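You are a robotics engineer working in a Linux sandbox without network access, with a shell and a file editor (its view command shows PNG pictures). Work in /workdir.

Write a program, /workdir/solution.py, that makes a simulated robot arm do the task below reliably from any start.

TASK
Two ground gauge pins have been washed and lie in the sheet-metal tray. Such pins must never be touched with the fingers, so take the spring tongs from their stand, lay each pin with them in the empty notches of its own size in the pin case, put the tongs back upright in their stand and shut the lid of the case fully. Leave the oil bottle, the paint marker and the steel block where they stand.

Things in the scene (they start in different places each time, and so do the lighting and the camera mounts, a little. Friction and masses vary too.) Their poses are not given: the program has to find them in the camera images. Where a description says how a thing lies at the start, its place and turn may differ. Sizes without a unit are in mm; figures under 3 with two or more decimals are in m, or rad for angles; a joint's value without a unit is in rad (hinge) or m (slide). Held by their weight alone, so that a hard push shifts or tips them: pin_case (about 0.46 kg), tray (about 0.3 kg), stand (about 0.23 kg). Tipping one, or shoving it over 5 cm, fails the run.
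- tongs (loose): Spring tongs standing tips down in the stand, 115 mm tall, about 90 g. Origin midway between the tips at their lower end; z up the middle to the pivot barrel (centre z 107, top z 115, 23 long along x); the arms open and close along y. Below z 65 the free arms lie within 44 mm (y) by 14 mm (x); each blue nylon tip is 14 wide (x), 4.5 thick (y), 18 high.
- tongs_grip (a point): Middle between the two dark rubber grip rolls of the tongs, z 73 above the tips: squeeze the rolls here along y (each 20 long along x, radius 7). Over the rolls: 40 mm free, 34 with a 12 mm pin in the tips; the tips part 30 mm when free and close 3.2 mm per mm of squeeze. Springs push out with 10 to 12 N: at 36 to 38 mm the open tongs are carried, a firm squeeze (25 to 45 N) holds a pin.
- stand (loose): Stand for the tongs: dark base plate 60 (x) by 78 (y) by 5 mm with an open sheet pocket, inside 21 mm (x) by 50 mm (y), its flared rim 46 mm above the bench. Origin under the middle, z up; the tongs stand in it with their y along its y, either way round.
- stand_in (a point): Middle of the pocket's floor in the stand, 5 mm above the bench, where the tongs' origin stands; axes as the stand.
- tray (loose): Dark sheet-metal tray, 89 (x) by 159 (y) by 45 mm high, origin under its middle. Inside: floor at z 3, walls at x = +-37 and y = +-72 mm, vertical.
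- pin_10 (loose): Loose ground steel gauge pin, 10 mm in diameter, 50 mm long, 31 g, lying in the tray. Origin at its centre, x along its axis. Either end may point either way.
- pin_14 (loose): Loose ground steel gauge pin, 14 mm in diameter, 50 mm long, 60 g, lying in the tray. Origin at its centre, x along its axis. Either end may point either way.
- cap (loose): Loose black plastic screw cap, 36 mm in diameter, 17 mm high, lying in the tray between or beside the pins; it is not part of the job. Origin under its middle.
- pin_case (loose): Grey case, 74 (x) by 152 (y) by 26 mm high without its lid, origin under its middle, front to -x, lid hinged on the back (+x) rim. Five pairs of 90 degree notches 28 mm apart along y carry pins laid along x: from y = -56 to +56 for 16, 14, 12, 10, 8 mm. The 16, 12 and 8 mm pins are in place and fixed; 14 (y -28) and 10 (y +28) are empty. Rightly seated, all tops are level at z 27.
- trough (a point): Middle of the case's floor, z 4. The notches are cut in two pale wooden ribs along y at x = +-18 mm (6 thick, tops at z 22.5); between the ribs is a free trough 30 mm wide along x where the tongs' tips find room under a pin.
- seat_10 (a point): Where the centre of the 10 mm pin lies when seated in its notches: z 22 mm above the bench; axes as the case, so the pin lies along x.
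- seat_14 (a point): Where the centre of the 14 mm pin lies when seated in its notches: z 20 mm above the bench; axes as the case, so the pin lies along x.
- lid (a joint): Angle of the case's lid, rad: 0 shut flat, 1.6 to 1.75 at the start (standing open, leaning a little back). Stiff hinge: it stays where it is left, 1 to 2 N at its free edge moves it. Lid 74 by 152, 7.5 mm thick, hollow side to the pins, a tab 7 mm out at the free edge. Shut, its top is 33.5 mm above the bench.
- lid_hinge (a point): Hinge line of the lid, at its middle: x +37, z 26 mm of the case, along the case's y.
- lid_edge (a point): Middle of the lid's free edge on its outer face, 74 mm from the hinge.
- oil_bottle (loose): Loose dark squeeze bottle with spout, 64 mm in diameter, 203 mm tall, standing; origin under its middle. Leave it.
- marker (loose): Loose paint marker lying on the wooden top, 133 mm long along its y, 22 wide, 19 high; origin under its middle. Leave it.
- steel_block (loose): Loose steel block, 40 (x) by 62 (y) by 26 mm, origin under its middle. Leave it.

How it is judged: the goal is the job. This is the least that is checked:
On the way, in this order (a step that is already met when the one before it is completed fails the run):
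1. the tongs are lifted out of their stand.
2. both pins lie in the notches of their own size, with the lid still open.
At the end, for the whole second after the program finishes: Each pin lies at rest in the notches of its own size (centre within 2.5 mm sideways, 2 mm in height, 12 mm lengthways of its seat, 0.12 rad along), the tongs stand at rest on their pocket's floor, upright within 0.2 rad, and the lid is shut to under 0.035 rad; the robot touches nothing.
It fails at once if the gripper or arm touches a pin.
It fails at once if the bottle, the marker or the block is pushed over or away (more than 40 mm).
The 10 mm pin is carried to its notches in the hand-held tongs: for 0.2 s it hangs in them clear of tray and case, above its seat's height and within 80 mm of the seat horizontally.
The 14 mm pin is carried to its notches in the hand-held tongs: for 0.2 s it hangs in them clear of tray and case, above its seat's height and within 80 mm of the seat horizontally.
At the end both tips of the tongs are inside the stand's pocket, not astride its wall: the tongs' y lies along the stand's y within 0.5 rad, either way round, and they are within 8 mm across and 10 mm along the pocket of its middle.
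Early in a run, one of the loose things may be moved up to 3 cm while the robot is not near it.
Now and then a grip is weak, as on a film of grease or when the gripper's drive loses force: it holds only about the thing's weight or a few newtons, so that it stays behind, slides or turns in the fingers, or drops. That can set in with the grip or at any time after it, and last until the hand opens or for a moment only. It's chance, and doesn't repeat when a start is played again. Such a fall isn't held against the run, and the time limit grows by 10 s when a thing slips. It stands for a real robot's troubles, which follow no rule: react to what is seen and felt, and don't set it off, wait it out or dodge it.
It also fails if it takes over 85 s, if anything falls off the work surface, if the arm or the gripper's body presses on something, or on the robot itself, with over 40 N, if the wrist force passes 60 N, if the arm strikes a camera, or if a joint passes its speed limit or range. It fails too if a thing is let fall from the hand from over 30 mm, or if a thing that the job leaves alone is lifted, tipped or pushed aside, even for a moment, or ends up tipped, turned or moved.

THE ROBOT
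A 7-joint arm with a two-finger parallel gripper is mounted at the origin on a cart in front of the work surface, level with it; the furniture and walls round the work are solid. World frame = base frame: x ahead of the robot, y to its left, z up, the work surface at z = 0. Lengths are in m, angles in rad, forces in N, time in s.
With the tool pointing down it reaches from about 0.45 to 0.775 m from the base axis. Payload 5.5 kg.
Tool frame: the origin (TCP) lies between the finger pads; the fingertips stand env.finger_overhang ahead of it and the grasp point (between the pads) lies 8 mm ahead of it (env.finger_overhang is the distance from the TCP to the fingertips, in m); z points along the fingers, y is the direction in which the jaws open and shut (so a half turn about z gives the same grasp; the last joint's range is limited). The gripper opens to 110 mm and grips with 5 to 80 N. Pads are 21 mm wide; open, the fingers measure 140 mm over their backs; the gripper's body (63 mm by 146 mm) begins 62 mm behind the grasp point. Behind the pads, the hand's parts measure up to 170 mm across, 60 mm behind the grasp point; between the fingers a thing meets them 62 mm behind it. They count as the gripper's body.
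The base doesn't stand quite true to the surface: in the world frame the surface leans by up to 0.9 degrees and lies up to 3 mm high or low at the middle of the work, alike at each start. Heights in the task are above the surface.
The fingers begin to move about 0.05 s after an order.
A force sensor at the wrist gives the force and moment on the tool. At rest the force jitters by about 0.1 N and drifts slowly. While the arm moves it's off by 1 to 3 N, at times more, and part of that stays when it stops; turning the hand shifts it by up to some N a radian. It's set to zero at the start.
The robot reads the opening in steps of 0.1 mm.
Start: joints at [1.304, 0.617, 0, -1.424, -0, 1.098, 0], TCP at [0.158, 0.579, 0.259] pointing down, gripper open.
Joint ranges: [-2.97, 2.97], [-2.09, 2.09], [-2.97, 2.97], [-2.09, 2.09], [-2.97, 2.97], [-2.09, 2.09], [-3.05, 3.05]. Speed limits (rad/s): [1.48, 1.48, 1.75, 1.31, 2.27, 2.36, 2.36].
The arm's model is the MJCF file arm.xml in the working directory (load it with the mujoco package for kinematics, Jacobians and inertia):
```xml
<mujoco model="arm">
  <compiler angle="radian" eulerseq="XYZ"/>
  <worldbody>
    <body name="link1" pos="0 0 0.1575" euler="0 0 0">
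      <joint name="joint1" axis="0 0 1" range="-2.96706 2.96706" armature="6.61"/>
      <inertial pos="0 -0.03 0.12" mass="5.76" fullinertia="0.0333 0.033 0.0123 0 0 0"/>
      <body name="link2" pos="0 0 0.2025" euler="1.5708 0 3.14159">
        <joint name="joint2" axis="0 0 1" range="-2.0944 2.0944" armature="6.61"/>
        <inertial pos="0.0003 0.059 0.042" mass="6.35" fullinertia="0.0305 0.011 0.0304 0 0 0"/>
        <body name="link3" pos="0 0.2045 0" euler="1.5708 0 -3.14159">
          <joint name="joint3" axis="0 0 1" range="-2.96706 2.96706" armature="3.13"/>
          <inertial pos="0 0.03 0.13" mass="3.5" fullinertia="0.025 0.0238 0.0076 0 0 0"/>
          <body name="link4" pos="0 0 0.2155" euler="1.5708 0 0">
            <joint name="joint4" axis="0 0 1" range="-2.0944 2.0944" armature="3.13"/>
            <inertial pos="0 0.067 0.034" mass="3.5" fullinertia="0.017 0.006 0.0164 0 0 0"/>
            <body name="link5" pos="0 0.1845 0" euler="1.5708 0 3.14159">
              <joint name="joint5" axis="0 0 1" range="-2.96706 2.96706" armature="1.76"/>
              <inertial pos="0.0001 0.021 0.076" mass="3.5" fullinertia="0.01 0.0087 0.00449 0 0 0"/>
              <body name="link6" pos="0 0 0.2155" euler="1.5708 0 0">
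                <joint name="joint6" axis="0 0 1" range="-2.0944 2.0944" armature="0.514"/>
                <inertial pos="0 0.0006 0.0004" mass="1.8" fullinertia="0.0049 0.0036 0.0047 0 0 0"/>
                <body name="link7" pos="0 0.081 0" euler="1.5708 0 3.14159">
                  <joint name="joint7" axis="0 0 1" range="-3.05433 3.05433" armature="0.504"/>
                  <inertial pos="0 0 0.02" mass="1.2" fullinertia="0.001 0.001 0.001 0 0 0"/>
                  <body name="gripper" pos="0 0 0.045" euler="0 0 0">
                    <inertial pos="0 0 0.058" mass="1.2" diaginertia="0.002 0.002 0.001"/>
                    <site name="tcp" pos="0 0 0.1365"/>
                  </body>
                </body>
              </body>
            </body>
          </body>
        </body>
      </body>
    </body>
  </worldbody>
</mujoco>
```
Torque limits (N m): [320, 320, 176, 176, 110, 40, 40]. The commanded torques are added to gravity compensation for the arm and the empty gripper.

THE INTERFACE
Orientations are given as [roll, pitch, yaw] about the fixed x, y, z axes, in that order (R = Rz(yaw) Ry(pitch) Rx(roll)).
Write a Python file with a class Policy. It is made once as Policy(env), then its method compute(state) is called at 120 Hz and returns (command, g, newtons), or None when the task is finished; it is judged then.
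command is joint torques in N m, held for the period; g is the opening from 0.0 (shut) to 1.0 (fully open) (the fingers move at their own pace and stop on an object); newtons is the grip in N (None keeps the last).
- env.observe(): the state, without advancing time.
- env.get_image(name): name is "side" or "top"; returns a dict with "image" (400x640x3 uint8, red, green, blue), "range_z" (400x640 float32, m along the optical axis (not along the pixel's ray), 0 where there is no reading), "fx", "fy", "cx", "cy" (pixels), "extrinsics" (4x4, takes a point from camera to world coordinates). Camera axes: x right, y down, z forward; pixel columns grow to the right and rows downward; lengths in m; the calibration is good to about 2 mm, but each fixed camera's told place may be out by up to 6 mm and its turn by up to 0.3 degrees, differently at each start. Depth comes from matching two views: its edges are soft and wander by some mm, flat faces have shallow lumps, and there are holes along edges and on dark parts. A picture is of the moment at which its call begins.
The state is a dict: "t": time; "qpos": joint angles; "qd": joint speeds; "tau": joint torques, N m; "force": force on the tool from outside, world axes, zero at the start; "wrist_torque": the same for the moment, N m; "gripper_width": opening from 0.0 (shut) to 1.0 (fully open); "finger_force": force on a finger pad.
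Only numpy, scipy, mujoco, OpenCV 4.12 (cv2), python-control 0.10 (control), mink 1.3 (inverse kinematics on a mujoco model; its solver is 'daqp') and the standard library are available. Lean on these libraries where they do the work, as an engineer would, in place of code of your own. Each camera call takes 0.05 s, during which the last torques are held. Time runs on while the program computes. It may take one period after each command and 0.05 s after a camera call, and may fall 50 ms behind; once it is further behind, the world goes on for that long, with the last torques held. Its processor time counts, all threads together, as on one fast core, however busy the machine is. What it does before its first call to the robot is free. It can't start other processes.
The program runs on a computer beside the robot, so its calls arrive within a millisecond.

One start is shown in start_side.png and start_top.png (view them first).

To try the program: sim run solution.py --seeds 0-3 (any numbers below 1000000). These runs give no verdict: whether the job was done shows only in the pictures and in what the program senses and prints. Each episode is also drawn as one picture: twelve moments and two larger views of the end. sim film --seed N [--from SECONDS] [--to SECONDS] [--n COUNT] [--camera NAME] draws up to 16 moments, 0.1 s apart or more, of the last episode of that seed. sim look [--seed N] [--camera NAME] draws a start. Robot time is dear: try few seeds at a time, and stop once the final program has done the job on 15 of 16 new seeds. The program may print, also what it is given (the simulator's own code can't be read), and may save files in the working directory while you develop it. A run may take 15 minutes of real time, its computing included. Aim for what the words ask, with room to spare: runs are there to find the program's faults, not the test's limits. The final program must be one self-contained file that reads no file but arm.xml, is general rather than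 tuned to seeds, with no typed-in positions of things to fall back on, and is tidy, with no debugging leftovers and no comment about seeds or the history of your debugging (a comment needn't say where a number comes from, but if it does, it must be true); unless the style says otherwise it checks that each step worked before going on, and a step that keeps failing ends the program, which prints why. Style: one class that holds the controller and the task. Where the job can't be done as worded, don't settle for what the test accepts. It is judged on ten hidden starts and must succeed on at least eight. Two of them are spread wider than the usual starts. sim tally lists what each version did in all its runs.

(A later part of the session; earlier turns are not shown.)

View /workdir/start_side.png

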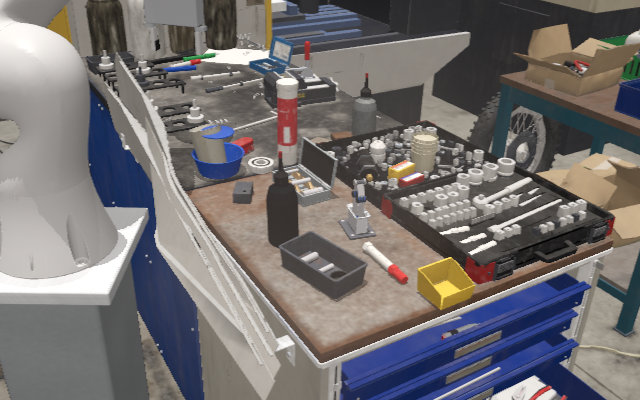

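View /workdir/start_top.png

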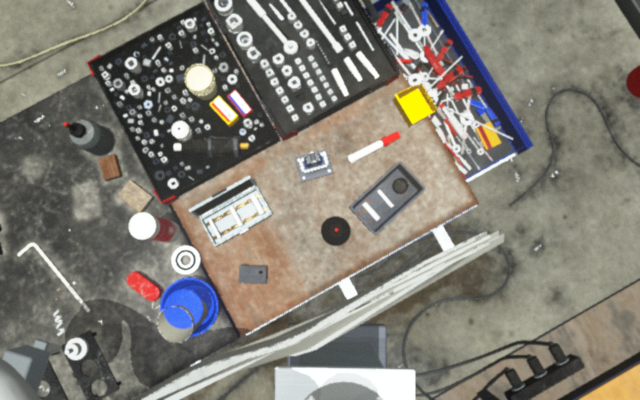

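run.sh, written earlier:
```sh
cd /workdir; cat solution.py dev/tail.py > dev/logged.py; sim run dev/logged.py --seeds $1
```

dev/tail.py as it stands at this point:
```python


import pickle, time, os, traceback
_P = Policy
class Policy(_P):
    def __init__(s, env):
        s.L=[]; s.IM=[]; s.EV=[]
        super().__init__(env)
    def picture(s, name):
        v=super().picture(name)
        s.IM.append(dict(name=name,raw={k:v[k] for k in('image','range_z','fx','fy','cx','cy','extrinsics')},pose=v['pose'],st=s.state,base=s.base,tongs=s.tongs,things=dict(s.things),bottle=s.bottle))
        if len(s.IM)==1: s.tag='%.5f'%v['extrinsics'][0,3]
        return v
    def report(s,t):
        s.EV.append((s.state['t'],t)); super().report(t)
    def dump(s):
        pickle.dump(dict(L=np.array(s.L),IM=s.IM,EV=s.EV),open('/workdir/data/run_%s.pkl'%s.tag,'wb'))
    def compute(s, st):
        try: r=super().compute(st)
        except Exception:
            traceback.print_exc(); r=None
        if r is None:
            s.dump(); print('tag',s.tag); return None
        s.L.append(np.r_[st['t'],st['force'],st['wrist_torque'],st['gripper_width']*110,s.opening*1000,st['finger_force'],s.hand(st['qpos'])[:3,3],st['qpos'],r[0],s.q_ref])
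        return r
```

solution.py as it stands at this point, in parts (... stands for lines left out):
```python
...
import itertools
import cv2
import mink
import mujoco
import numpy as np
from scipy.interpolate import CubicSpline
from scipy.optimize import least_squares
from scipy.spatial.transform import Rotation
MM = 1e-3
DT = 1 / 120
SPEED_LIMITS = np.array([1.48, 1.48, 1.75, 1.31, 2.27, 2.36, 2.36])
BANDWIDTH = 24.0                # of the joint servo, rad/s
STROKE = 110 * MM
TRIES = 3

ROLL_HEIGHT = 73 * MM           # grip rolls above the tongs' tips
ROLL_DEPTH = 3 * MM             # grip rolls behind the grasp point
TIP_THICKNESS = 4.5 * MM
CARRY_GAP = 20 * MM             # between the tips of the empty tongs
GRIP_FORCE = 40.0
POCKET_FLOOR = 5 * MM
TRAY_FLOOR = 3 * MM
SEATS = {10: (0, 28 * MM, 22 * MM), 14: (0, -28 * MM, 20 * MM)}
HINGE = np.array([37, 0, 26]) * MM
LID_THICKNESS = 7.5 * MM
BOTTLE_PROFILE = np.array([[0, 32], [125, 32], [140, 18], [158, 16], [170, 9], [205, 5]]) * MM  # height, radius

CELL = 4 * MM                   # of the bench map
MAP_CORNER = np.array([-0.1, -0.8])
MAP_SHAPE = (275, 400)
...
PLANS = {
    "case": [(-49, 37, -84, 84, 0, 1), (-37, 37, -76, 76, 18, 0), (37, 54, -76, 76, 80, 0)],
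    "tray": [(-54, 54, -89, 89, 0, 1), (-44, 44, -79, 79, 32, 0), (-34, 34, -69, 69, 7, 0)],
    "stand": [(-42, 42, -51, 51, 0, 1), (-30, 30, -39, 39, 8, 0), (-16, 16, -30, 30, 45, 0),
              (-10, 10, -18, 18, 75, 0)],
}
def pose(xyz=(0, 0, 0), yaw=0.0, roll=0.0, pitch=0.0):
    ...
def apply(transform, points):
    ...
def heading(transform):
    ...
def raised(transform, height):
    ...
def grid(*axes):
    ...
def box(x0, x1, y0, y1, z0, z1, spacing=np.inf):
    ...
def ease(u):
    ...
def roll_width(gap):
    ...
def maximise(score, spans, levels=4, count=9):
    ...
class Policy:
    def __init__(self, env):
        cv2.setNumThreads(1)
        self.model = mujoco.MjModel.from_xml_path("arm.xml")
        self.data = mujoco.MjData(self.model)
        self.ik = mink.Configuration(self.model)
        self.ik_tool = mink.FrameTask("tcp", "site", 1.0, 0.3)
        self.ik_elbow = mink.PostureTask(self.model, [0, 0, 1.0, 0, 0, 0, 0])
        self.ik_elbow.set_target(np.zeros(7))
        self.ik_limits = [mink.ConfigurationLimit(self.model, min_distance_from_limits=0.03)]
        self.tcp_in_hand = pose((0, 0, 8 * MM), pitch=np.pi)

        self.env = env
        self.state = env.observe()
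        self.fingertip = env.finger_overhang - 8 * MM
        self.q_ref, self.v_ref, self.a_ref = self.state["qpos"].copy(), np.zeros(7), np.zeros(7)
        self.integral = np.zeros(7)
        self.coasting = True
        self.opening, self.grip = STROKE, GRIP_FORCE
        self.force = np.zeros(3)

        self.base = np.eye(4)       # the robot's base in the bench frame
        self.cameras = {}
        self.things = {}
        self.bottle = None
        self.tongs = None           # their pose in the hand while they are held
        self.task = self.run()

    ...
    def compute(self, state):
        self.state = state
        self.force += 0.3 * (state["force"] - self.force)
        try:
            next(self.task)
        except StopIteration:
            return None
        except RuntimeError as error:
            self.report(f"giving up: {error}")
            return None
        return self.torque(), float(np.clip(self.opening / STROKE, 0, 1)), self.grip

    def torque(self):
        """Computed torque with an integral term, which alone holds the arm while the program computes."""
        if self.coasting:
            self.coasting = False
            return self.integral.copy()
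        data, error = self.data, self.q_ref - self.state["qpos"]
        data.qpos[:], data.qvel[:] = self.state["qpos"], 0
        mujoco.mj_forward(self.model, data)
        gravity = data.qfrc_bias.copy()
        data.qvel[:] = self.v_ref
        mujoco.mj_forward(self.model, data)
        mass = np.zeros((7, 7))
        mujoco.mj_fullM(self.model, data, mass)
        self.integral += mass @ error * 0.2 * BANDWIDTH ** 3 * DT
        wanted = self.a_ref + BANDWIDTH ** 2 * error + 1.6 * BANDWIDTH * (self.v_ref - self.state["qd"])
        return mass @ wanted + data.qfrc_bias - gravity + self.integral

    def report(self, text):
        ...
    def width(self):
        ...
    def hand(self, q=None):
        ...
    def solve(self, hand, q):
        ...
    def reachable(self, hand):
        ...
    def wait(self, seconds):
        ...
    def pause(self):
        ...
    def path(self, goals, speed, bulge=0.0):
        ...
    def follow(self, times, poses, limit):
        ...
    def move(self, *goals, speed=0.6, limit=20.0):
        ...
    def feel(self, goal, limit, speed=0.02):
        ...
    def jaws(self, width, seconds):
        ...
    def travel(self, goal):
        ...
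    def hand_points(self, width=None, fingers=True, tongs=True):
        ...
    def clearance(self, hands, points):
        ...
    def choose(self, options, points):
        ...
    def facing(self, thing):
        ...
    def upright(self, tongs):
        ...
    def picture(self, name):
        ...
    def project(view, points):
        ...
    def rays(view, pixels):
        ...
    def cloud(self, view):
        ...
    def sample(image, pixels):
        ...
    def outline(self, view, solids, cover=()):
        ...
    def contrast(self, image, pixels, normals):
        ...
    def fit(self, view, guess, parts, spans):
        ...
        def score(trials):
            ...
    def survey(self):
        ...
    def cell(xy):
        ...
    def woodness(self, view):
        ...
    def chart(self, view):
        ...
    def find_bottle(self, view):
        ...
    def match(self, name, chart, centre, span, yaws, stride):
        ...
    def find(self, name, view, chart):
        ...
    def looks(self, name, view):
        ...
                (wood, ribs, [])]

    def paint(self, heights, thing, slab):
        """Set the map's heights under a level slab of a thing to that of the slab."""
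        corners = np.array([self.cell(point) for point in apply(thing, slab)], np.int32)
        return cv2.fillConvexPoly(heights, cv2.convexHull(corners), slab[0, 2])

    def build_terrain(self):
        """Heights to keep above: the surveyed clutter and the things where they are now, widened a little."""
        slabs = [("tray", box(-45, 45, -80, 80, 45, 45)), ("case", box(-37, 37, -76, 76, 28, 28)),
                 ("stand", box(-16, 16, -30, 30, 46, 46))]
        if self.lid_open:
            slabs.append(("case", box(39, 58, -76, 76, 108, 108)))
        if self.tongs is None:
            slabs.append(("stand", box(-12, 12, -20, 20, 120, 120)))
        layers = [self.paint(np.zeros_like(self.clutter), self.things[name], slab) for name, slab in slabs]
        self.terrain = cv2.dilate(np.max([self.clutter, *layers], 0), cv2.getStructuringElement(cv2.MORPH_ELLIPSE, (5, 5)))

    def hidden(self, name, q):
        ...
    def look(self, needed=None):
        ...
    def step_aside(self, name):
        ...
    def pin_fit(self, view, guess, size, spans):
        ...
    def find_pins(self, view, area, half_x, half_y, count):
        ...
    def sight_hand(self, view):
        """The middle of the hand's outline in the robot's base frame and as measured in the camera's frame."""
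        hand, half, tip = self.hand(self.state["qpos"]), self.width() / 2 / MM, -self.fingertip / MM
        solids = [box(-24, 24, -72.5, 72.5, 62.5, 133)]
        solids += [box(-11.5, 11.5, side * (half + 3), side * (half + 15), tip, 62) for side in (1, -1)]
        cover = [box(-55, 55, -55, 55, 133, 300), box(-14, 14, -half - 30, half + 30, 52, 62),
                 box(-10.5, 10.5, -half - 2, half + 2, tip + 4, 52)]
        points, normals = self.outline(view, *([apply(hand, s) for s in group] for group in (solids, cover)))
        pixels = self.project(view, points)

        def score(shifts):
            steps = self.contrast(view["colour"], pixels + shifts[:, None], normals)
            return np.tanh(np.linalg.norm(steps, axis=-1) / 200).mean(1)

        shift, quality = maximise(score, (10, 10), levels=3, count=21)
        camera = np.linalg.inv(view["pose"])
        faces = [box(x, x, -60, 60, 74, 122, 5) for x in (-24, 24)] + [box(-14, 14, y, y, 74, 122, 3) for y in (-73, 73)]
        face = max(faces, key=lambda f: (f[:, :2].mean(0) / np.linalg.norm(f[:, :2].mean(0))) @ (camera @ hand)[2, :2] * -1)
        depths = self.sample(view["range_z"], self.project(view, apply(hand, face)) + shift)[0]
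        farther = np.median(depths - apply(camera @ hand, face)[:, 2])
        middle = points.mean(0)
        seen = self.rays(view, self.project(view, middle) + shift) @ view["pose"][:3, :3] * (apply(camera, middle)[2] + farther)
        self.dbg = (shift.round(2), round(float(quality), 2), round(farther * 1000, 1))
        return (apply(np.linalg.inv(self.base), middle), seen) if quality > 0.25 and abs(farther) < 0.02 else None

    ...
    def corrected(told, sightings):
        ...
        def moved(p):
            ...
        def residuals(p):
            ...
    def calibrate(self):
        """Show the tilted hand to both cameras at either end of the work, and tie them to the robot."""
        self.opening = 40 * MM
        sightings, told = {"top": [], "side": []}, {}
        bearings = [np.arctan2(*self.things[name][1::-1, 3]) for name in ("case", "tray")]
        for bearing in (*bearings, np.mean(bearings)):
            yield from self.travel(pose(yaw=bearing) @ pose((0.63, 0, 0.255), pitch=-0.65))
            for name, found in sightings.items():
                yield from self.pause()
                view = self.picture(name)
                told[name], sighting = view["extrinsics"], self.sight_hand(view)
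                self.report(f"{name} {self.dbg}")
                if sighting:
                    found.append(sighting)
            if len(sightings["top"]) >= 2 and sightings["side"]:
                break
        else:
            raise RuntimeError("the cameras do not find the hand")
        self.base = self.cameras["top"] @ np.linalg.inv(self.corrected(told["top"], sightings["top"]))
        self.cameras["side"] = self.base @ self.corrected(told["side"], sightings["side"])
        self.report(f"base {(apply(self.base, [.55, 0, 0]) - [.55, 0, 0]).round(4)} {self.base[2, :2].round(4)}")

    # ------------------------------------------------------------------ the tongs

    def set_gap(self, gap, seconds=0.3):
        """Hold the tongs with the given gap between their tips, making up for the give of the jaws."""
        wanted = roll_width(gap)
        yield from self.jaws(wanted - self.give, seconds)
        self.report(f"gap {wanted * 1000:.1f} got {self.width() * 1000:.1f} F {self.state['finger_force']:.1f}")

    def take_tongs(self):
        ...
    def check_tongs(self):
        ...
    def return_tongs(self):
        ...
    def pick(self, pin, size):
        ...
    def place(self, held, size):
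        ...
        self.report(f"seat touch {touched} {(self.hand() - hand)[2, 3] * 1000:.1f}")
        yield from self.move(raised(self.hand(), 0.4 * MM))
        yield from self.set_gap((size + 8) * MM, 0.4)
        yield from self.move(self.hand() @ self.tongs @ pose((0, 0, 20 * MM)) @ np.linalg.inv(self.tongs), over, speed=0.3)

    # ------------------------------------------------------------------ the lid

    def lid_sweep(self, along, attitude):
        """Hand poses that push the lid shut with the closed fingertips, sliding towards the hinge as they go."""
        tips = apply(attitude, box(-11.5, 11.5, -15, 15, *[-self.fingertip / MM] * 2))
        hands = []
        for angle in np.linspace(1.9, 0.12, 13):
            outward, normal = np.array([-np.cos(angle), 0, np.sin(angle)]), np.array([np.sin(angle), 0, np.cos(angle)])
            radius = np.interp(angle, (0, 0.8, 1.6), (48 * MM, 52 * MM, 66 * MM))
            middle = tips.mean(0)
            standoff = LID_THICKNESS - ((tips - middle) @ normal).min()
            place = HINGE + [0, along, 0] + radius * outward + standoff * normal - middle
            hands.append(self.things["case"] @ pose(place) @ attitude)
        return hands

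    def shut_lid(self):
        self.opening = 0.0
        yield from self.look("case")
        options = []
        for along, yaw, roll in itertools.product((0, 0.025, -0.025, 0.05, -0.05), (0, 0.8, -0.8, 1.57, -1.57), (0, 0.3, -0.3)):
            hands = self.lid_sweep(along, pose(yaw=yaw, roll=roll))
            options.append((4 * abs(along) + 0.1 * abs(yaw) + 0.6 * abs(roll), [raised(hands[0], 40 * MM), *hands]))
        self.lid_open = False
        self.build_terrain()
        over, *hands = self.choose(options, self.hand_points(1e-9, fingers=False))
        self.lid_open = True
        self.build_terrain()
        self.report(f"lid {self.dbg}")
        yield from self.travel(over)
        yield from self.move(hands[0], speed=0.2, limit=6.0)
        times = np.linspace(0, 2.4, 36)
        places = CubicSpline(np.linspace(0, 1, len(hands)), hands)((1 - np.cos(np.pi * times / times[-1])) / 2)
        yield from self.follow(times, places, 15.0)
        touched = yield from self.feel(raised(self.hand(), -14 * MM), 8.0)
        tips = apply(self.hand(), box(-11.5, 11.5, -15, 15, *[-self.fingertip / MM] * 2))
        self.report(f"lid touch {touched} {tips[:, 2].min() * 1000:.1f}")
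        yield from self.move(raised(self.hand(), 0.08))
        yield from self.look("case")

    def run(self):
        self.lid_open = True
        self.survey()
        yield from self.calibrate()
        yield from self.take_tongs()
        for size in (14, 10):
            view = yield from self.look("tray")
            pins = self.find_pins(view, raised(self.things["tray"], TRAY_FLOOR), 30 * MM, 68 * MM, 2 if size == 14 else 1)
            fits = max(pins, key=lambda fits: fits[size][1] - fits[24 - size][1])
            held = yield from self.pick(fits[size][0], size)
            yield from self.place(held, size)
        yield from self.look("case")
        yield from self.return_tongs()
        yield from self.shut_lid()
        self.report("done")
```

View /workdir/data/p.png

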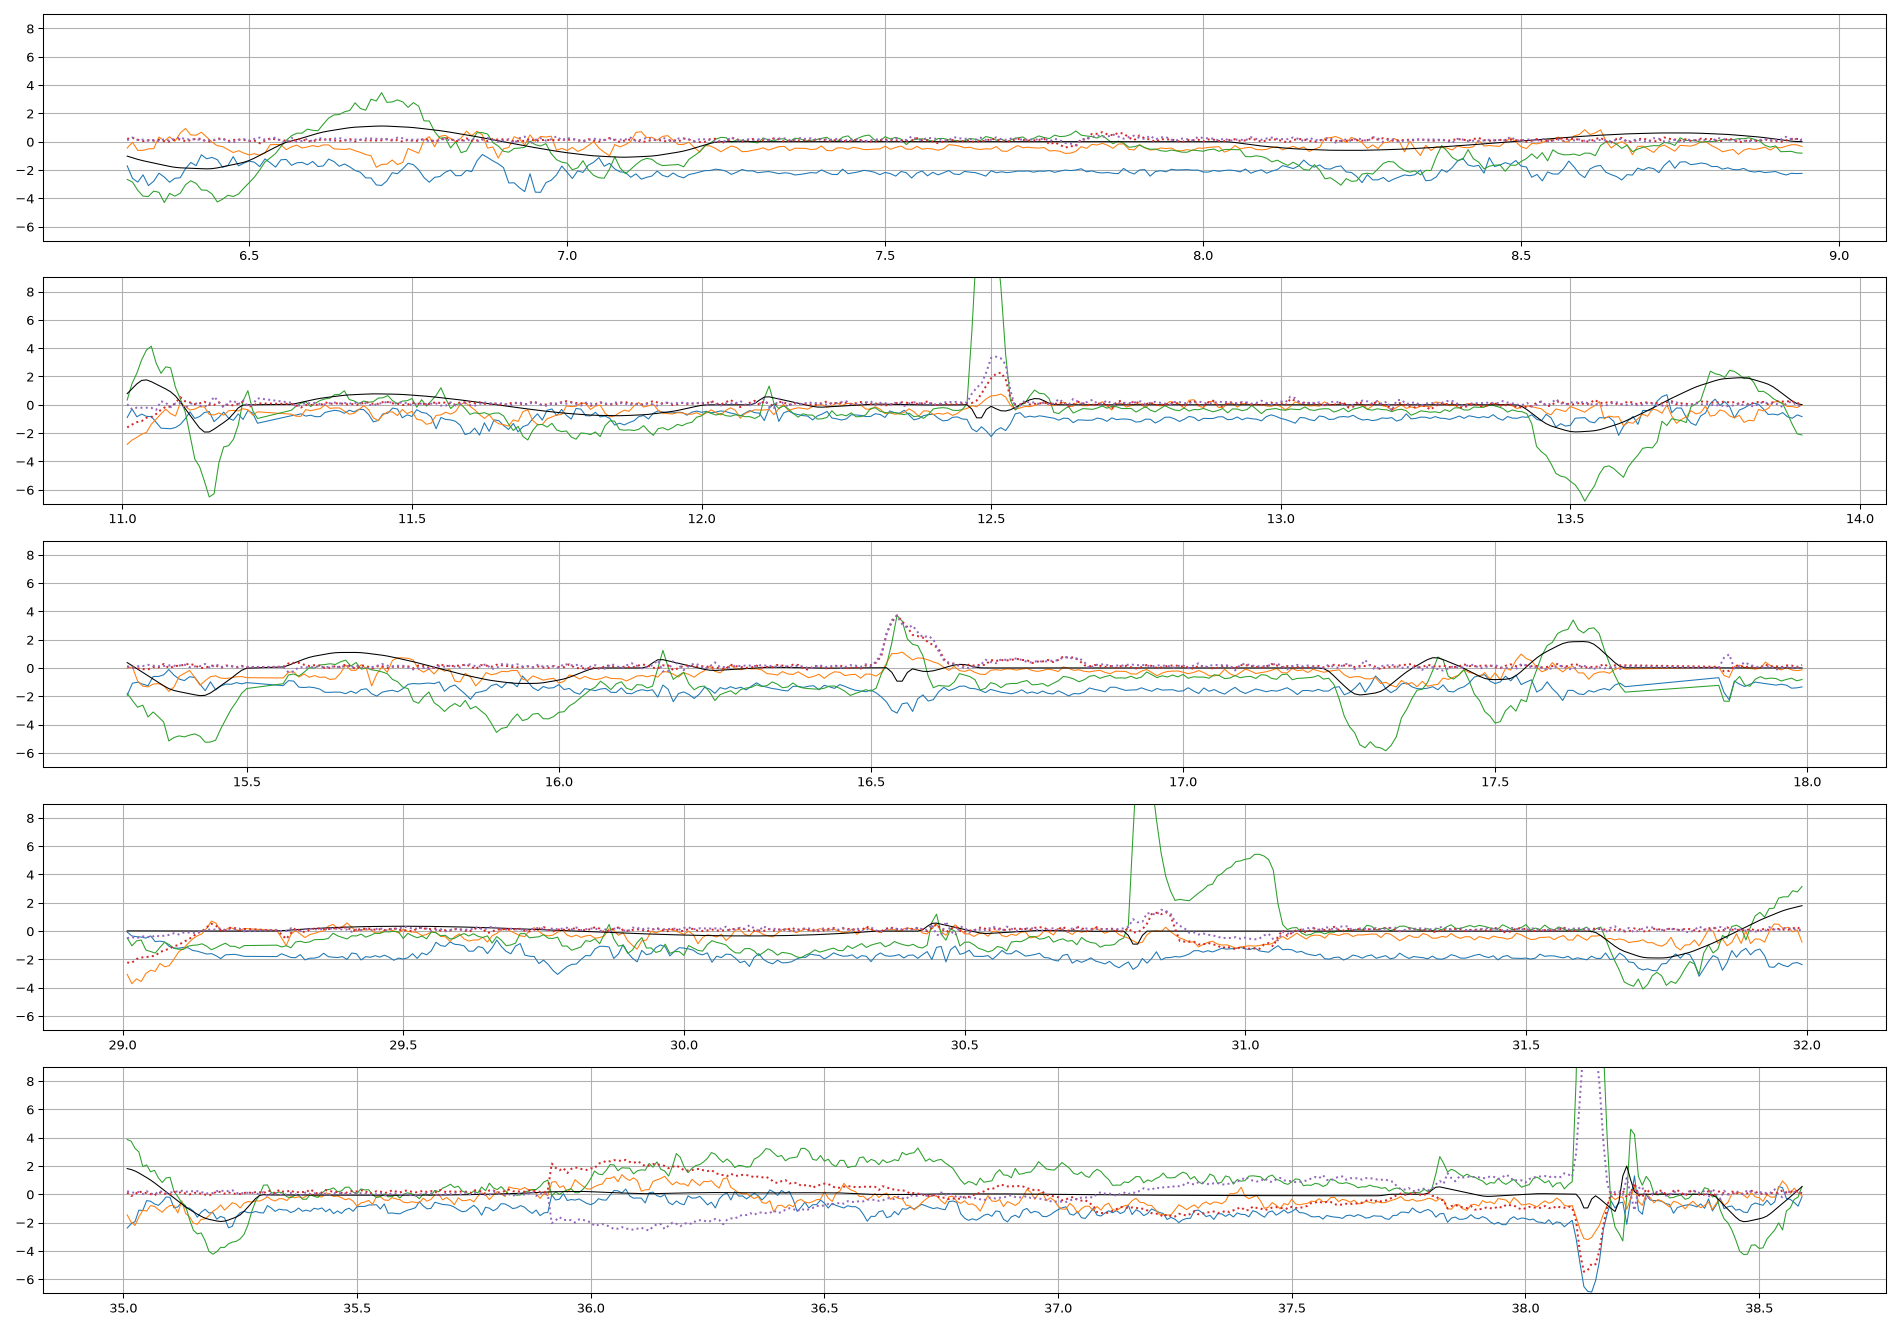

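```bash
cd /workdir; cat > dev/ed.py <<'E'
class Ed:
    def __init__(s,f='/workdir/solution.py'): s.f=f; s.s=open(f).read()
    def rep(s,a,b):
        assert s.s.count(a)==1,(s.s.count(a),a)
        s.s=s.s.replace(a,b)
    def between(s,a,b,new):
        i=s.s.index(a); j=s.s.index(b,i) if b else len(s.s); s.s=s.s[:i]+new+s.s[j:]
    def save(s): open(s.f,'w').write(s.s)
E
cat > dev/e1.py <<'E'
from ed import *
e=Ed()
e.rep('''TRIES = 3
''','''SENSED_MASS = 2.5               # beyond the wrist's force sensor, kg
TRIES = 3
''')
e.rep('''GRIP_FORCE = 40.0
''','''GRIP_FORCE = 40.0
SQUEEZE_GIVE = 1.8 * MM         # by which rolls, pads and tips yield to that force
''')
e.rep('''        self.tongs = None           # their pose in the hand while they are held
''','''        self.lid_open = True
        self.tongs = None           # their pose in the hand while they are held
        self.pin = None             # size and pose in the tongs of a pin that they hold
        self.grip_suspect = False
''')
e.rep('''        self.force = np.zeros(3)
''','''        self.force, self.acceleration = np.zeros(3), np.zeros(3)
''')
e.rep('''self.force += 0.3 * (state["force"] - self.force)''','''self.force += 0.5 * (state["force"] + SENSED_MASS * self.acceleration - self.force)''')
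e.rep('''        mass = np.zeros((7, 7))
''','''        mass, jacobian = np.zeros((7, 7)), np.zeros((3, 7))
        mujoco.mj_jacSite(self.model, data, jacobian, None, 0)
        self.acceleration = jacobian @ self.a_ref
''')
e.between('''        yield
        tare, t''','    def jaws(','''        tare = np.zeros(3)
        for _ in range(4):
            yield
            tare += self.force / 4
        t, rate, touched, fault = 0.0, 1.0, False, None
        while t < times[-1] and rate > 0:
            touched = touched or np.linalg.norm(self.force - tare) > limit
            fault = fault or self.grip_fault()
            braking = min(rate, (4.0 if touched else 2.0) * DT / (abs(spline(t, 1)).max() + 1e-9)) if touched or fault else 0
            rate -= braking
            self.q_ref, self.v_ref = spline(t), spline(t, 1) * rate
            self.a_ref = spline(t, 2) * rate ** 2 - spline(t, 1) * braking / DT
            yield
            t += DT * rate
        self.q_ref, self.v_ref, self.a_ref = spline(min(t, times[-1])), np.zeros(7), np.zeros(7)
        if fault:
            raise RuntimeError(fault)
        return touched

    def move(self, *goals, speed=0.5, limit=20.0):
        return (yield from self.follow(*self.path(goals, speed), limit))

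    def feel(self, depth, limit):
        """Creep down by at most the depth; True if something was touched on the way."""
        yield from self.wait(0.05)
        start, times = self.hand(), np.linspace(0, depth / 0.01, 10)
        return (yield from self.follow(times, [raised(start, -depth * t / times[-1]) for t in times], limit))

    def lower(self, goal, beyond=5 * MM):
        """Go down until something is felt; returns how far above the goal that was, or None if nothing was."""
        if (yield from self.move(raised(goal, 4 * MM), speed=0.11, limit=4.0)):
            yield from self.move(raised(self.hand(), 4 * MM))
        touched = yield from self.feel((self.hand() - goal)[2, 3] + beyond, 1.3)
        return (self.hand() - goal)[2, 3] if touched else None

''')
e.rep('''        solids = [box(-24, 24, -72.5, 72.5, 62.5, 133)]
        solids += [box(-11.5, 11.5, side''','''        solids = [box(-24, 24, -72.5, 72.5, 63, 133.5)]
        solids += [box(-11, 11, side''')
e.rep('pose((0.63, 0, 0.255), pitch=-0.65)','pose((0.65, 0, 0.26), pitch=-0.8)')
e.rep('quality > 0.25 and abs','quality > 0.2 and abs')
e.between('    def set_gap(','    def lid_sweep','''    def set_gap(self, gap, seconds):
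        """Hold the tongs with the given gap between their tips."""
        yield from self.jaws(roll_width(gap), seconds)

    def grip_fault(self):
        """What the jaws show to be wrong with the hold on the tongs or on a pin, if anything."""
        if self.tongs is None:
            return None
        if self.state["finger_force"] < 0.2 and self.width() < self.opening + 0.5 * MM:
            return "the tongs have slipped from the hand"
        if self.pin and abs(self.width() + SQUEEZE_GIVE - roll_width(self.pin[0] * MM)) > 1.2 * MM:
            return "the tongs have lost the pin"
        if self.state["finger_force"] < 7 and not self.grip_suspect:
            return "the grip has gone weak"
        return None

    def sight_tips(self):
        """Equations (Jacobian, pixel shift) for the blue tips' displacement in the hand; None if they are unseen."""
        yield from self.pause()
        view, hand = self.picture("side"), self.hand(self.state["qpos"])
        half = (self.pin[0] if self.pin else np.clip(30 - 3.2 * (40 - self.width() / MM), 0, 30)) / 2
        tongs, eye = hand @ self.tongs, view["pose"][:3, 3]
        sightline = np.linspace(tongs[:3, 3], eye, 300)
        if (np.linalg.norm(sightline[:, :2] - self.bottle, axis=1) - np.interp(sightline[:, 2], *BOTTLE_PROFILE.T, right=-1)).min() < 15 * MM:
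            return None
        near = np.sign(apply(np.linalg.inv(tongs), eye)[1])
        tips = [box(-7, 7, side * half, side * (half + 4.5), 0, top) for side, top in ((near, 9), (-near, 18))]
        cover = [box(-6, 6, near * (half + 2), near * (half + 8), 10, 60)]
        if self.pin:
            cover.append(apply(self.pin[1], box(-25, 25, *[-0.7 * half, 0.7 * half] * 2)))
        points, normals = self.outline(view, *([apply(tongs, s) for s in group] for group in (tips, cover)))
        pixels, blue = self.project(view, points), np.clip(view["blue"], 0, 50) / 50
        shift, quality = maximise(lambda shifts: self.contrast(blue, pixels + shifts[:, None], normals).mean(1)
                                  - 0.002 * np.linalg.norm(shifts, axis=1), (16, 16), levels=3, count=33)
        self.report(f"tips {shift.round(1)} {quality:.2f}")
        if quality < 0.15:
            return None
        middle = points.mean(0)
        return (self.project(view, middle + MM * hand[:3, :3].T) - self.project(view, middle)).T / MM, shift

    def tongs_shifted(self):
        """Check by camera that the tongs sit in the hand as believed; if not, measure them anew from two sides."""
        first = yield from self.sight_tips()
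        if first is None or np.linalg.norm(first[1]) < 1.8:
            return False
        sightings, start = [first], self.hand()
        turned = [pose(start[:3, 3]) @ pose(yaw=turn) @ pose(-start[:3, 3]) @ start for turn in (0.9, -0.9)]
        for hand in turned:
            if self.clearance([start, (start + hand) / 2, hand], self.hand_points()).min() > 8 * MM and self.reachable(hand):
                yield from self.move(hand)
                sightings.append((yield from self.sight_tips()))
                yield from self.move(start)
                break
        rows, shifts = zip(*filter(None, sightings))
        prior = np.diag(0.5 / (np.array([8, 3, 10]) * MM))
        offset = np.linalg.lstsq(np.vstack([*rows, prior]), np.r_[np.ravel(shifts), 0, 0, 0])[0]
        # The rolls stay on the pads' middle line, so a sideways offset of the tips is a turn about the rolls.
        rolls = apply(self.tongs, [0, 0, ROLL_HEIGHT]) + [0, 0, offset[2]]
        origin = self.tongs[:3, 3] + offset
        self.tongs[:3, :3] = Rotation.align_vectors(rolls - origin, self.tongs[:3, 2])[0].as_matrix() @ self.tongs[:3, :3]
        self.tongs[:3, 3] = origin
        self.report(f"the tongs have shifted in the hand by {(offset / MM).round(1)} mm")
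        return True

    def tongs_standing(self, view):
        """Whether the tongs stand out of the stand's pocket."""
        x, y, z = apply(np.linalg.inv(self.things["stand"]), self.cloud(view)).reshape(-1, 3).T
        return np.count_nonzero((abs(x) < 25 * MM) & (abs(y) < 30 * MM) & (abs(z - 0.1) < 0.03)) > 40

    def take_tongs(self):
        self.opening = 56 * MM
        if not self.tongs_standing((yield from self.look("stand"))):
            raise RuntimeError("the tongs are not in their stand")
        standing = raised(self.facing(self.things["stand"]), POCKET_FLOOR)
        options = []
        for pitch in (0, 0.15, -0.15, 0.3, -0.3, 0.45, -0.45):
            hand = standing @ pose((0, 0, ROLL_HEIGHT), pitch=pitch) @ pose((0, 0, -ROLL_DEPTH))
            options.append((abs(pitch), [hand, raised(hand, 75 * MM)]))
        self.build_terrain(tongs=False)
        hand, over = self.choose(options, self.hand_points(self.opening, fingers=False))
        self.build_terrain()
        self.report(f"stand {self.dbg}")
        yield from self.travel(over)
        if (yield from self.move(hand, speed=0.15, limit=5.0)):
            raise RuntimeError("the fingers met something on their way down to the tongs")
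        yield from self.jaws(43 * MM, 0.1)
        yield from self.set_gap(CARRY_GAP, 0.5)
        self.tongs, self.grip_suspect = np.linalg.inv(hand) @ standing, False
        self.build_terrain()
        yield from self.move(raised(hand, 62 * MM), speed=0.12)
        yield from self.tongs_shifted()

    def return_tongs(self):
        yield from self.set_gap(CARRY_GAP, 0.1)
        yield from self.look("stand")
        standing = raised(self.facing(self.things["stand"]), POCKET_FLOOR)
        yield from self.travel(self.upright(raised(standing, 62 * MM)))
        if (yield from self.tongs_shifted()):
            yield from self.move(self.upright(raised(standing, 62 * MM)))
        height = yield from self.lower(self.upright(standing))
        self.report(f"stand touch {height}")
        if height is not None and height > 8 * MM:
            raise RuntimeError("the tongs did not go into their pocket")
        yield from self.move(raised(self.hand(), 0.6 * MM))
        self.tongs = None
        yield from self.jaws(43 * MM, 0.4)
        yield from self.jaws(56 * MM, 0.1)
        yield from self.move(raised(self.hand(), 75 * MM), speed=0.3)
        self.build_terrain()

    # ------------------------------------------------------------------ the pins

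    def seated(self, view, size):
        """Whether a pin of this size covers both of its notches, with bare rib on either side."""
        wood, radius = self.woodness(view), size / 2
        case = self.things["case"] @ pose(SEATS[size])
        covered, *bare = (self.sample(wood, self.project(view, apply(case, grid([-18, 18], ys, [z]) * MM))).reshape(2, -1).mean(1)
                          for ys, z in (([2.5 - radius, 0, radius - 2.5], 1), ([-radius - 4], 0), ([radius + 4], 0)))
        self.report(f"seat {size} {covered.round(2)} {np.round(bare, 2).ravel()}")
        return covered.max() < 0.35 and np.min(bare) > 0.45

    def next_pin(self, missing):
        """Size and pose of a pin that is still to be laid in the case."""
        view = yield from self.look("tray")
        pins = self.find_pins(view, raised(self.things["tray"], TRAY_FLOOR), 32 * MM, 68 * MM, len(missing))
        if not pins:
            raise RuntimeError("no pin is to be seen")
        fits = max(pins, key=lambda fits: fits[14][1] - fits[10][1])
        size = max(missing, key=lambda size: fits[size][1]) if len(pins) == 1 else 14
        return size, fits[size][0]

    def plan_pick(self, pin, size, gap):
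        """Hand poses that set the tongs' tips on the floor astride a pin, and above that."""
        pin, options = self.facing(pin), []
        tips = box(-7, 7, -gap / 2 / MM - 4.5, gap / 2 / MM + 4.5, 0, 0)
        for roll, pitch in itertools.product((0, 0.07, -0.07, 0.14, -0.14, 0.2, -0.2), (0, 0.12, -0.12, 0.24, -0.24)):
            tongs = pin @ pose(roll=roll, pitch=pitch)
            sink = (apply(tongs, tips)[:, 2].min() - pin[2, 3] + size / 2 * MM) / tongs[2, 2]
            hand = self.upright(tongs @ pose((0, 0, -sink)))
            if sink + 7 * MM * abs(pitch) > 2 * MM:
                options.append((1.5 * abs(roll) + abs(pitch), [hand, raised(hand, 68 * MM)]))
        return self.choose(options, self.hand_points(tongs=False))

    def pick(self, size, pin):
        gap = (size + 8) * MM
        yield from self.set_gap(gap, 0.1)
        yield from self.pause()
        hand, over = self.plan_pick(pin, size, gap)
        self.report(f"pick {size} {self.dbg}")
        yield from self.travel(over)
        if (yield from self.tongs_shifted()):
            self.grip_suspect = True
            raise RuntimeError("the tongs slide in the hand")
        height = yield from self.lower(hand)
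        self.report(f"floor touch {height}")
        if height is None:
            self.grip_suspect = True
            raise RuntimeError("the tongs felt no floor beside the pin")
        if height > 4 * MM:
            raise RuntimeError("the tongs met something above the floor")
        yield from self.move(raised(self.hand(), 0.7 * MM))
        yield from self.jaws(roll_width(size * MM) - 1 * MM, 0.35)
        yield from self.jaws(27 * MM, 0.2)
        felt = 30 - 3.2 * (40 - (self.width() + SQUEEZE_GIVE) / MM)
        self.report(f"held {felt:.1f} F {self.state['finger_force']:.1f}")
        if abs(felt - 12) > 4.5:
            raise RuntimeError("the tongs did not close on the pin")
        self.pin = (min(SEATS, key=lambda size: abs(size - felt)),
                    np.linalg.inv(self.hand() @ self.tongs) @ raised(self.facing(pin), height))
        yield from self.move(over, speed=0.2)

    def plan_place(self):
        """Hand poses that put the held pin on its seat, and above that."""
        size, held = self.pin
        seat, options = self.facing(self.things["case"] @ pose(SEATS[size])), []
        for roll in np.arange(-0.45, 0.46, 0.05):
            tongs = seat @ pose(roll=roll) @ np.linalg.inv(held)
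            lean = abs((np.linalg.inv(seat) @ tongs)[1, 2])
            if lean < 0.28:
                options.append((lean, [self.upright(tongs), self.upright(raised(tongs, 40 * MM))]))
        return self.choose(options, self.hand_points(tongs=False))

    def place(self):
        yield from self.look("case")
        hand, over = self.plan_place()
        self.report(f"place {self.dbg}")
        yield from self.travel(over)
        if (yield from self.tongs_shifted()):
            self.grip_suspect = True
            hand, over = self.plan_place()
            yield from self.move(over)
        height = yield from self.lower(hand, 4 * MM)
        self.report(f"seat touch {height}")
        if height is not None and height > 5 * MM:
            raise RuntimeError("the pin met something above its notches")
        yield from self.move(raised(self.hand(), 0.5 * MM))
        size, self.pin = self.pin[0], None
        yield from self.set_gap((size + 8) * MM, 0.4)
        yield from self.move(self.upright(self.hand() @ self.tongs @ pose((0, 0, 20 * MM))), over, speed=0.2)
        return size

    # ------------------------------------------------------------------ the lid

''')
e.between('    def shut_lid',None,'''    def shut_lid(self):
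        self.opening = 0.0
        yield from self.pause()
        options = []
        for along, yaw, roll in itertools.product((0, 0.025, -0.025, 0.05, -0.05), (0, 0.8, -0.8, 1.57, -1.57), (0, 0.3, -0.3)):
            hands = self.lid_sweep(along, pose(yaw=yaw, roll=roll))
            options.append((4 * abs(along) + 0.1 * abs(yaw) + 0.6 * abs(roll), [raised(hands[0], 45 * MM), *hands]))
        self.build_terrain(lid=False)
        over, *hands = self.choose(options, self.hand_points(1e-9, fingers=False))
        self.build_terrain()
        self.report(f"lid {self.dbg}")
        yield from self.travel(over)
        if (yield from self.move(hands[0], speed=0.15, limit=5.0)):
            raise RuntimeError("the fingers met something behind the lid")
        times = np.linspace(0, 3.0, 36)
        sweep = CubicSpline(np.linspace(0, 1, len(hands)), hands)((1 - np.cos(np.pi * times / times[-1])) / 2)
        jammed = yield from self.follow(times, sweep, 15.0)
        pressed = not jammed and (yield from self.feel(12 * MM, 7.0))
        height = apply(self.hand(), box(-11.5, 11.5, -15, 15, *[-self.fingertip / MM] * 2))[:, 2].min()
        self.report(f"lid touch {pressed} {height * 1000:.1f}")
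        yield from self.move(raised(self.hand(), 0.08))
        if not pressed or height > HINGE[2] + LID_THICKNESS + 4 * MM:
            raise RuntimeError("the lid did not go down fully")

    # ------------------------------------------------------------------ the job

    def recover(self):
        """After a failed step: take stock of what is in the hand and get it clear of the bench."""
        yield from self.wait(0.2)
        fault = self.grip_fault()
        self.report(f"w {self.width() * 1000:.1f} F {self.state['finger_force']:.1f} {fault}")
        self.picture("side")
        if fault:
            self.pin, self.grip_suspect = None, True
        if self.tongs is not None and self.state["finger_force"] < 0.2:
            self.tongs, self.opening = None, 56 * MM
        elif self.tongs is not None and not self.pin:
            yield from self.set_gap(CARRY_GAP, 0.2)
        yield from self.move(raised(self.hand(), max(0, 0.145 - self.hand()[2, 3])), speed=0.15)
        self.build_terrain()

    def work(self):
        """Do whatever is left of the job."""
        while self.missing:
            if self.tongs is not None and self.grip_suspect and not self.pin:
                yield from self.return_tongs()
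            if self.tongs is None:
                yield from self.take_tongs()
            if not self.pin:
                yield from self.pick(*(yield from self.next_pin(self.missing)))
            self.missing.discard((yield from self.place()))
            if not self.missing:
                view = yield from self.look("case")
                self.missing = {size for size in SEATS if not self.seated(view, size)}
        if self.tongs is not None:
            yield from self.return_tongs()
        if not self.tongs_standing((yield from self.look("stand"))):
            raise RuntimeError("the tongs are not in their stand")
        yield from self.shut_lid()

    def run(self):
        self.survey()
        yield from self.calibrate()
        self.missing, failures = set(SEATS), []
        while True:
            try:
                if failures:
                    yield from self.recover()
                yield from self.work()
                return self.report("done")
            except RuntimeError as error:
                failures.append(str(error))
                if failures.count(failures[-1]) >= TRIES:
                    raise
                self.report(f"{error}; trying again")
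''')
e.rep('def build_terrain(self):','def build_terrain(self, lid=True, tongs=True):')
e.rep('        if self.lid_open:\n','        if lid:\n')
e.rep('        if self.tongs is None:\n            slabs','        if tongs and self.tongs is None:\n            slabs')
e.rep('        self.lid_open = True\n','')
e.save()
E
cd dev; python e1.py; sed -i 's/tongs=s.tongs,/tongs=None if s.tongs is None else s.tongs.copy(),pin=s.pin,/' tail.py; time sh run.sh 2-9
```

```text
seed 2: ran (2.24 s, 0.78 s of it while the program computed)
  peaks (forces smoothed over 0.04 s; joint_speed as a share of its limit): {'wrist_N': 0.46, 'joint_speed': 0.01}
  printed:
      0.9 s  giving up: the place [0.625 0.175 0.26 ] is out of reach
    tag 0.39960
seed 3: stopped at 85.00 s: out of time (85.0 s, 1.93 s of it while the program computed)
  peaks (forces smoothed over 0.04 s; joint_speed as a share of its limit): {'wrist_N': 7.82, 'joint_speed': 0.75}
  printed:
     14.7 s  top (array([ 1.89, -0.44]), 0.61, np.float64(-1.7))
     14.8 s  side (array([2.11, 2.78]), 0.23, np.float64(6.4))
     16.2 s  top (array([ 3.11, -0.44]), 0.34, np.float64(-3.5))
     16.3 s  side (array([1.78, 2.22]), 0.44, np.float64(3.8))
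     16.3 s  base [ 0.0003 -0.0051 -0.0001] [0.0019 0.0095]
     16.3 s  stand (0, 79)
     57.1 s  tips [-0.1 -0.9] 0.59
     58.4 s  pick 14 (0.0, 15)
     59.7 s  tips [-0.4 -0.7] 0.53
     61.5 s  floor touch -0.0006669674627695077
     62.5 s  held 14.1 F 40.0
     63.1 s  place (np.float64(0.0), 38)
     64.6 s  tips [-0.1 -0.4] 0.64
     65.9 s  seat touch -0.00033360795606666993
     67.4 s  pick 10 (0.0, 15)
     68.8 s  tips [-0.4 -0.6] 0.57
     70.6 s  floor touch -0.0008337019620939107
     71.5 s  held 9.9 F 40.0
     72.2 s  place (np.float64(0.0), 42)
     75.5 s  seat touch -0.00041675555716706725
     77.8 s  seat 10 [0.35 0.34] [0.99 0.99 1.   1.  ]
     77.8 s  seat 14 [0.37 0.36] [1. 1. 1. 1.]
     78.9 s  pick 14 (0.0, 15)
     81.6 s  tips [ 0.1 -0.3] 0.49
     82.3 s  the grip has gone weak; trying again
     82.5 s  w 37.7 F 10.8 None
     84.8 s  pick 14 (0.0, 15)
seed 4: ran (20.42 s, 0.88 s of it while the program computed)
  peaks (forces smoothed over 0.04 s; joint_speed as a share of its limit): {'wrist_N': 0.48, 'joint_speed': 0.75}
  printed:
     19.0 s  top (array([-0.67,  2.89]), 0.55, np.float64(3.5))
     19.1 s  side (array([-1.22,  0.11]), 0.35, np.float64(-3.7))
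     19.1 s  giving up: the place [0.631 0.106 0.26 ] is out of reach
    tag 0.41551
seed 5: ran (18.98 s, 0.88 s of it while the program computed)
  peaks (forces smoothed over 0.04 s; joint_speed as a share of its limit): {'wrist_N': 0.54, 'joint_speed': 0.75}
  printed:
     17.6 s  top (array([0.33, 0.22]), 0.58, np.float64(6.2))
     17.6 s  side (array([-2.  , -2.33]), 0.27, np.float64(-0.9))
     17.7 s  giving up: the place [0.62  0.106 0.26 ] is out of reach
    tag 0.38993
seed 6: ran (21.8 s, 0.91 s of it while the program computed)
  peaks (forces smoothed over 0.04 s; joint_speed as a share of its limit): {'wrist_N': 0.51, 'joint_speed': 0.75}
  printed:
     20.4 s  top (array([0.44, 0.22]), 0.52, np.float64(-0.8))
     20.4 s  side (array([ 1.11, -1.78]), 0.27, np.float64(2.5))
     20.5 s  giving up: the place [0.61  0.105 0.26 ] is out of reach
    tag 0.39771
seed 7: ran (21.7 s, 1.12 s of it while the program computed)
  peaks (forces smoothed over 0.04 s; joint_speed as a share of its limit): {'wrist_N': 0.44, 'joint_speed': 0.76}
  printed:
     20.3 s  top (array([-0.44, -0.11]), 0.58, np.float64(-1.5))
     20.3 s  side (array([-2.44, -1.11]), 0.2, np.float64(3.7))
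     20.4 s  giving up: the place [0.601 0.145 0.26 ] is out of reach
    tag 0.41464
seed 8: ran (19.42 s, 0.74 s of it while the program computed)
  peaks (forces smoothed over 0.04 s; joint_speed as a share of its limit): {'wrist_N': 0.52, 'joint_speed': 0.76}
  printed:
     18.0 s  top (array([ 0.78, -0.11]), 0.61, np.float64(0.6))
     18.1 s  side (array([0.89, 1.44]), 0.26, np.float64(-5.6))
     18.1 s  giving up: the place [0.611 0.055 0.26 ] is out of reach
    tag 0.38881
seed 9: ran (21.48 s, 0.8 s of it while the program computed)
  peaks (forces smoothed over 0.04 s; joint_speed as a share of its limit): {'wrist_N': 0.46, 'joint_speed': 0.76}
  printed:
     20.1 s  top (array([-1.44, -4.  ]), 0.56, np.float64(-2.7))
     20.1 s  side (array([-3.67, -1.44]), 0.21, np.float64(1.0))
     20.2 s  giving up: the place [0.608 0.168 0.26 ] is out of reach
    tag 0.38754
seed 2 drawn, picture: /workdir/pics/film_27_2.png
seed 3 drawn, picture: /workdir/pics/film_27_3.png
seed 4 drawn, picture: /workdir/pics/film_27_4.png
seed 5 drawn, picture: /workdir/pics/film_27_5.png
seed 6 drawn, picture: /workdir/pics/film_27_6.png
seed 7 drawn, picture: /workdir/pics/film_27_7.png
seed 8 drawn, picture: /workdir/pics/film_27_8.png
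seed 9 drawn, picture: /workdir/pics/film_27_9.png
8 run

real	5m29.763s
user	0m0.088s
sys	0m0.016s
```

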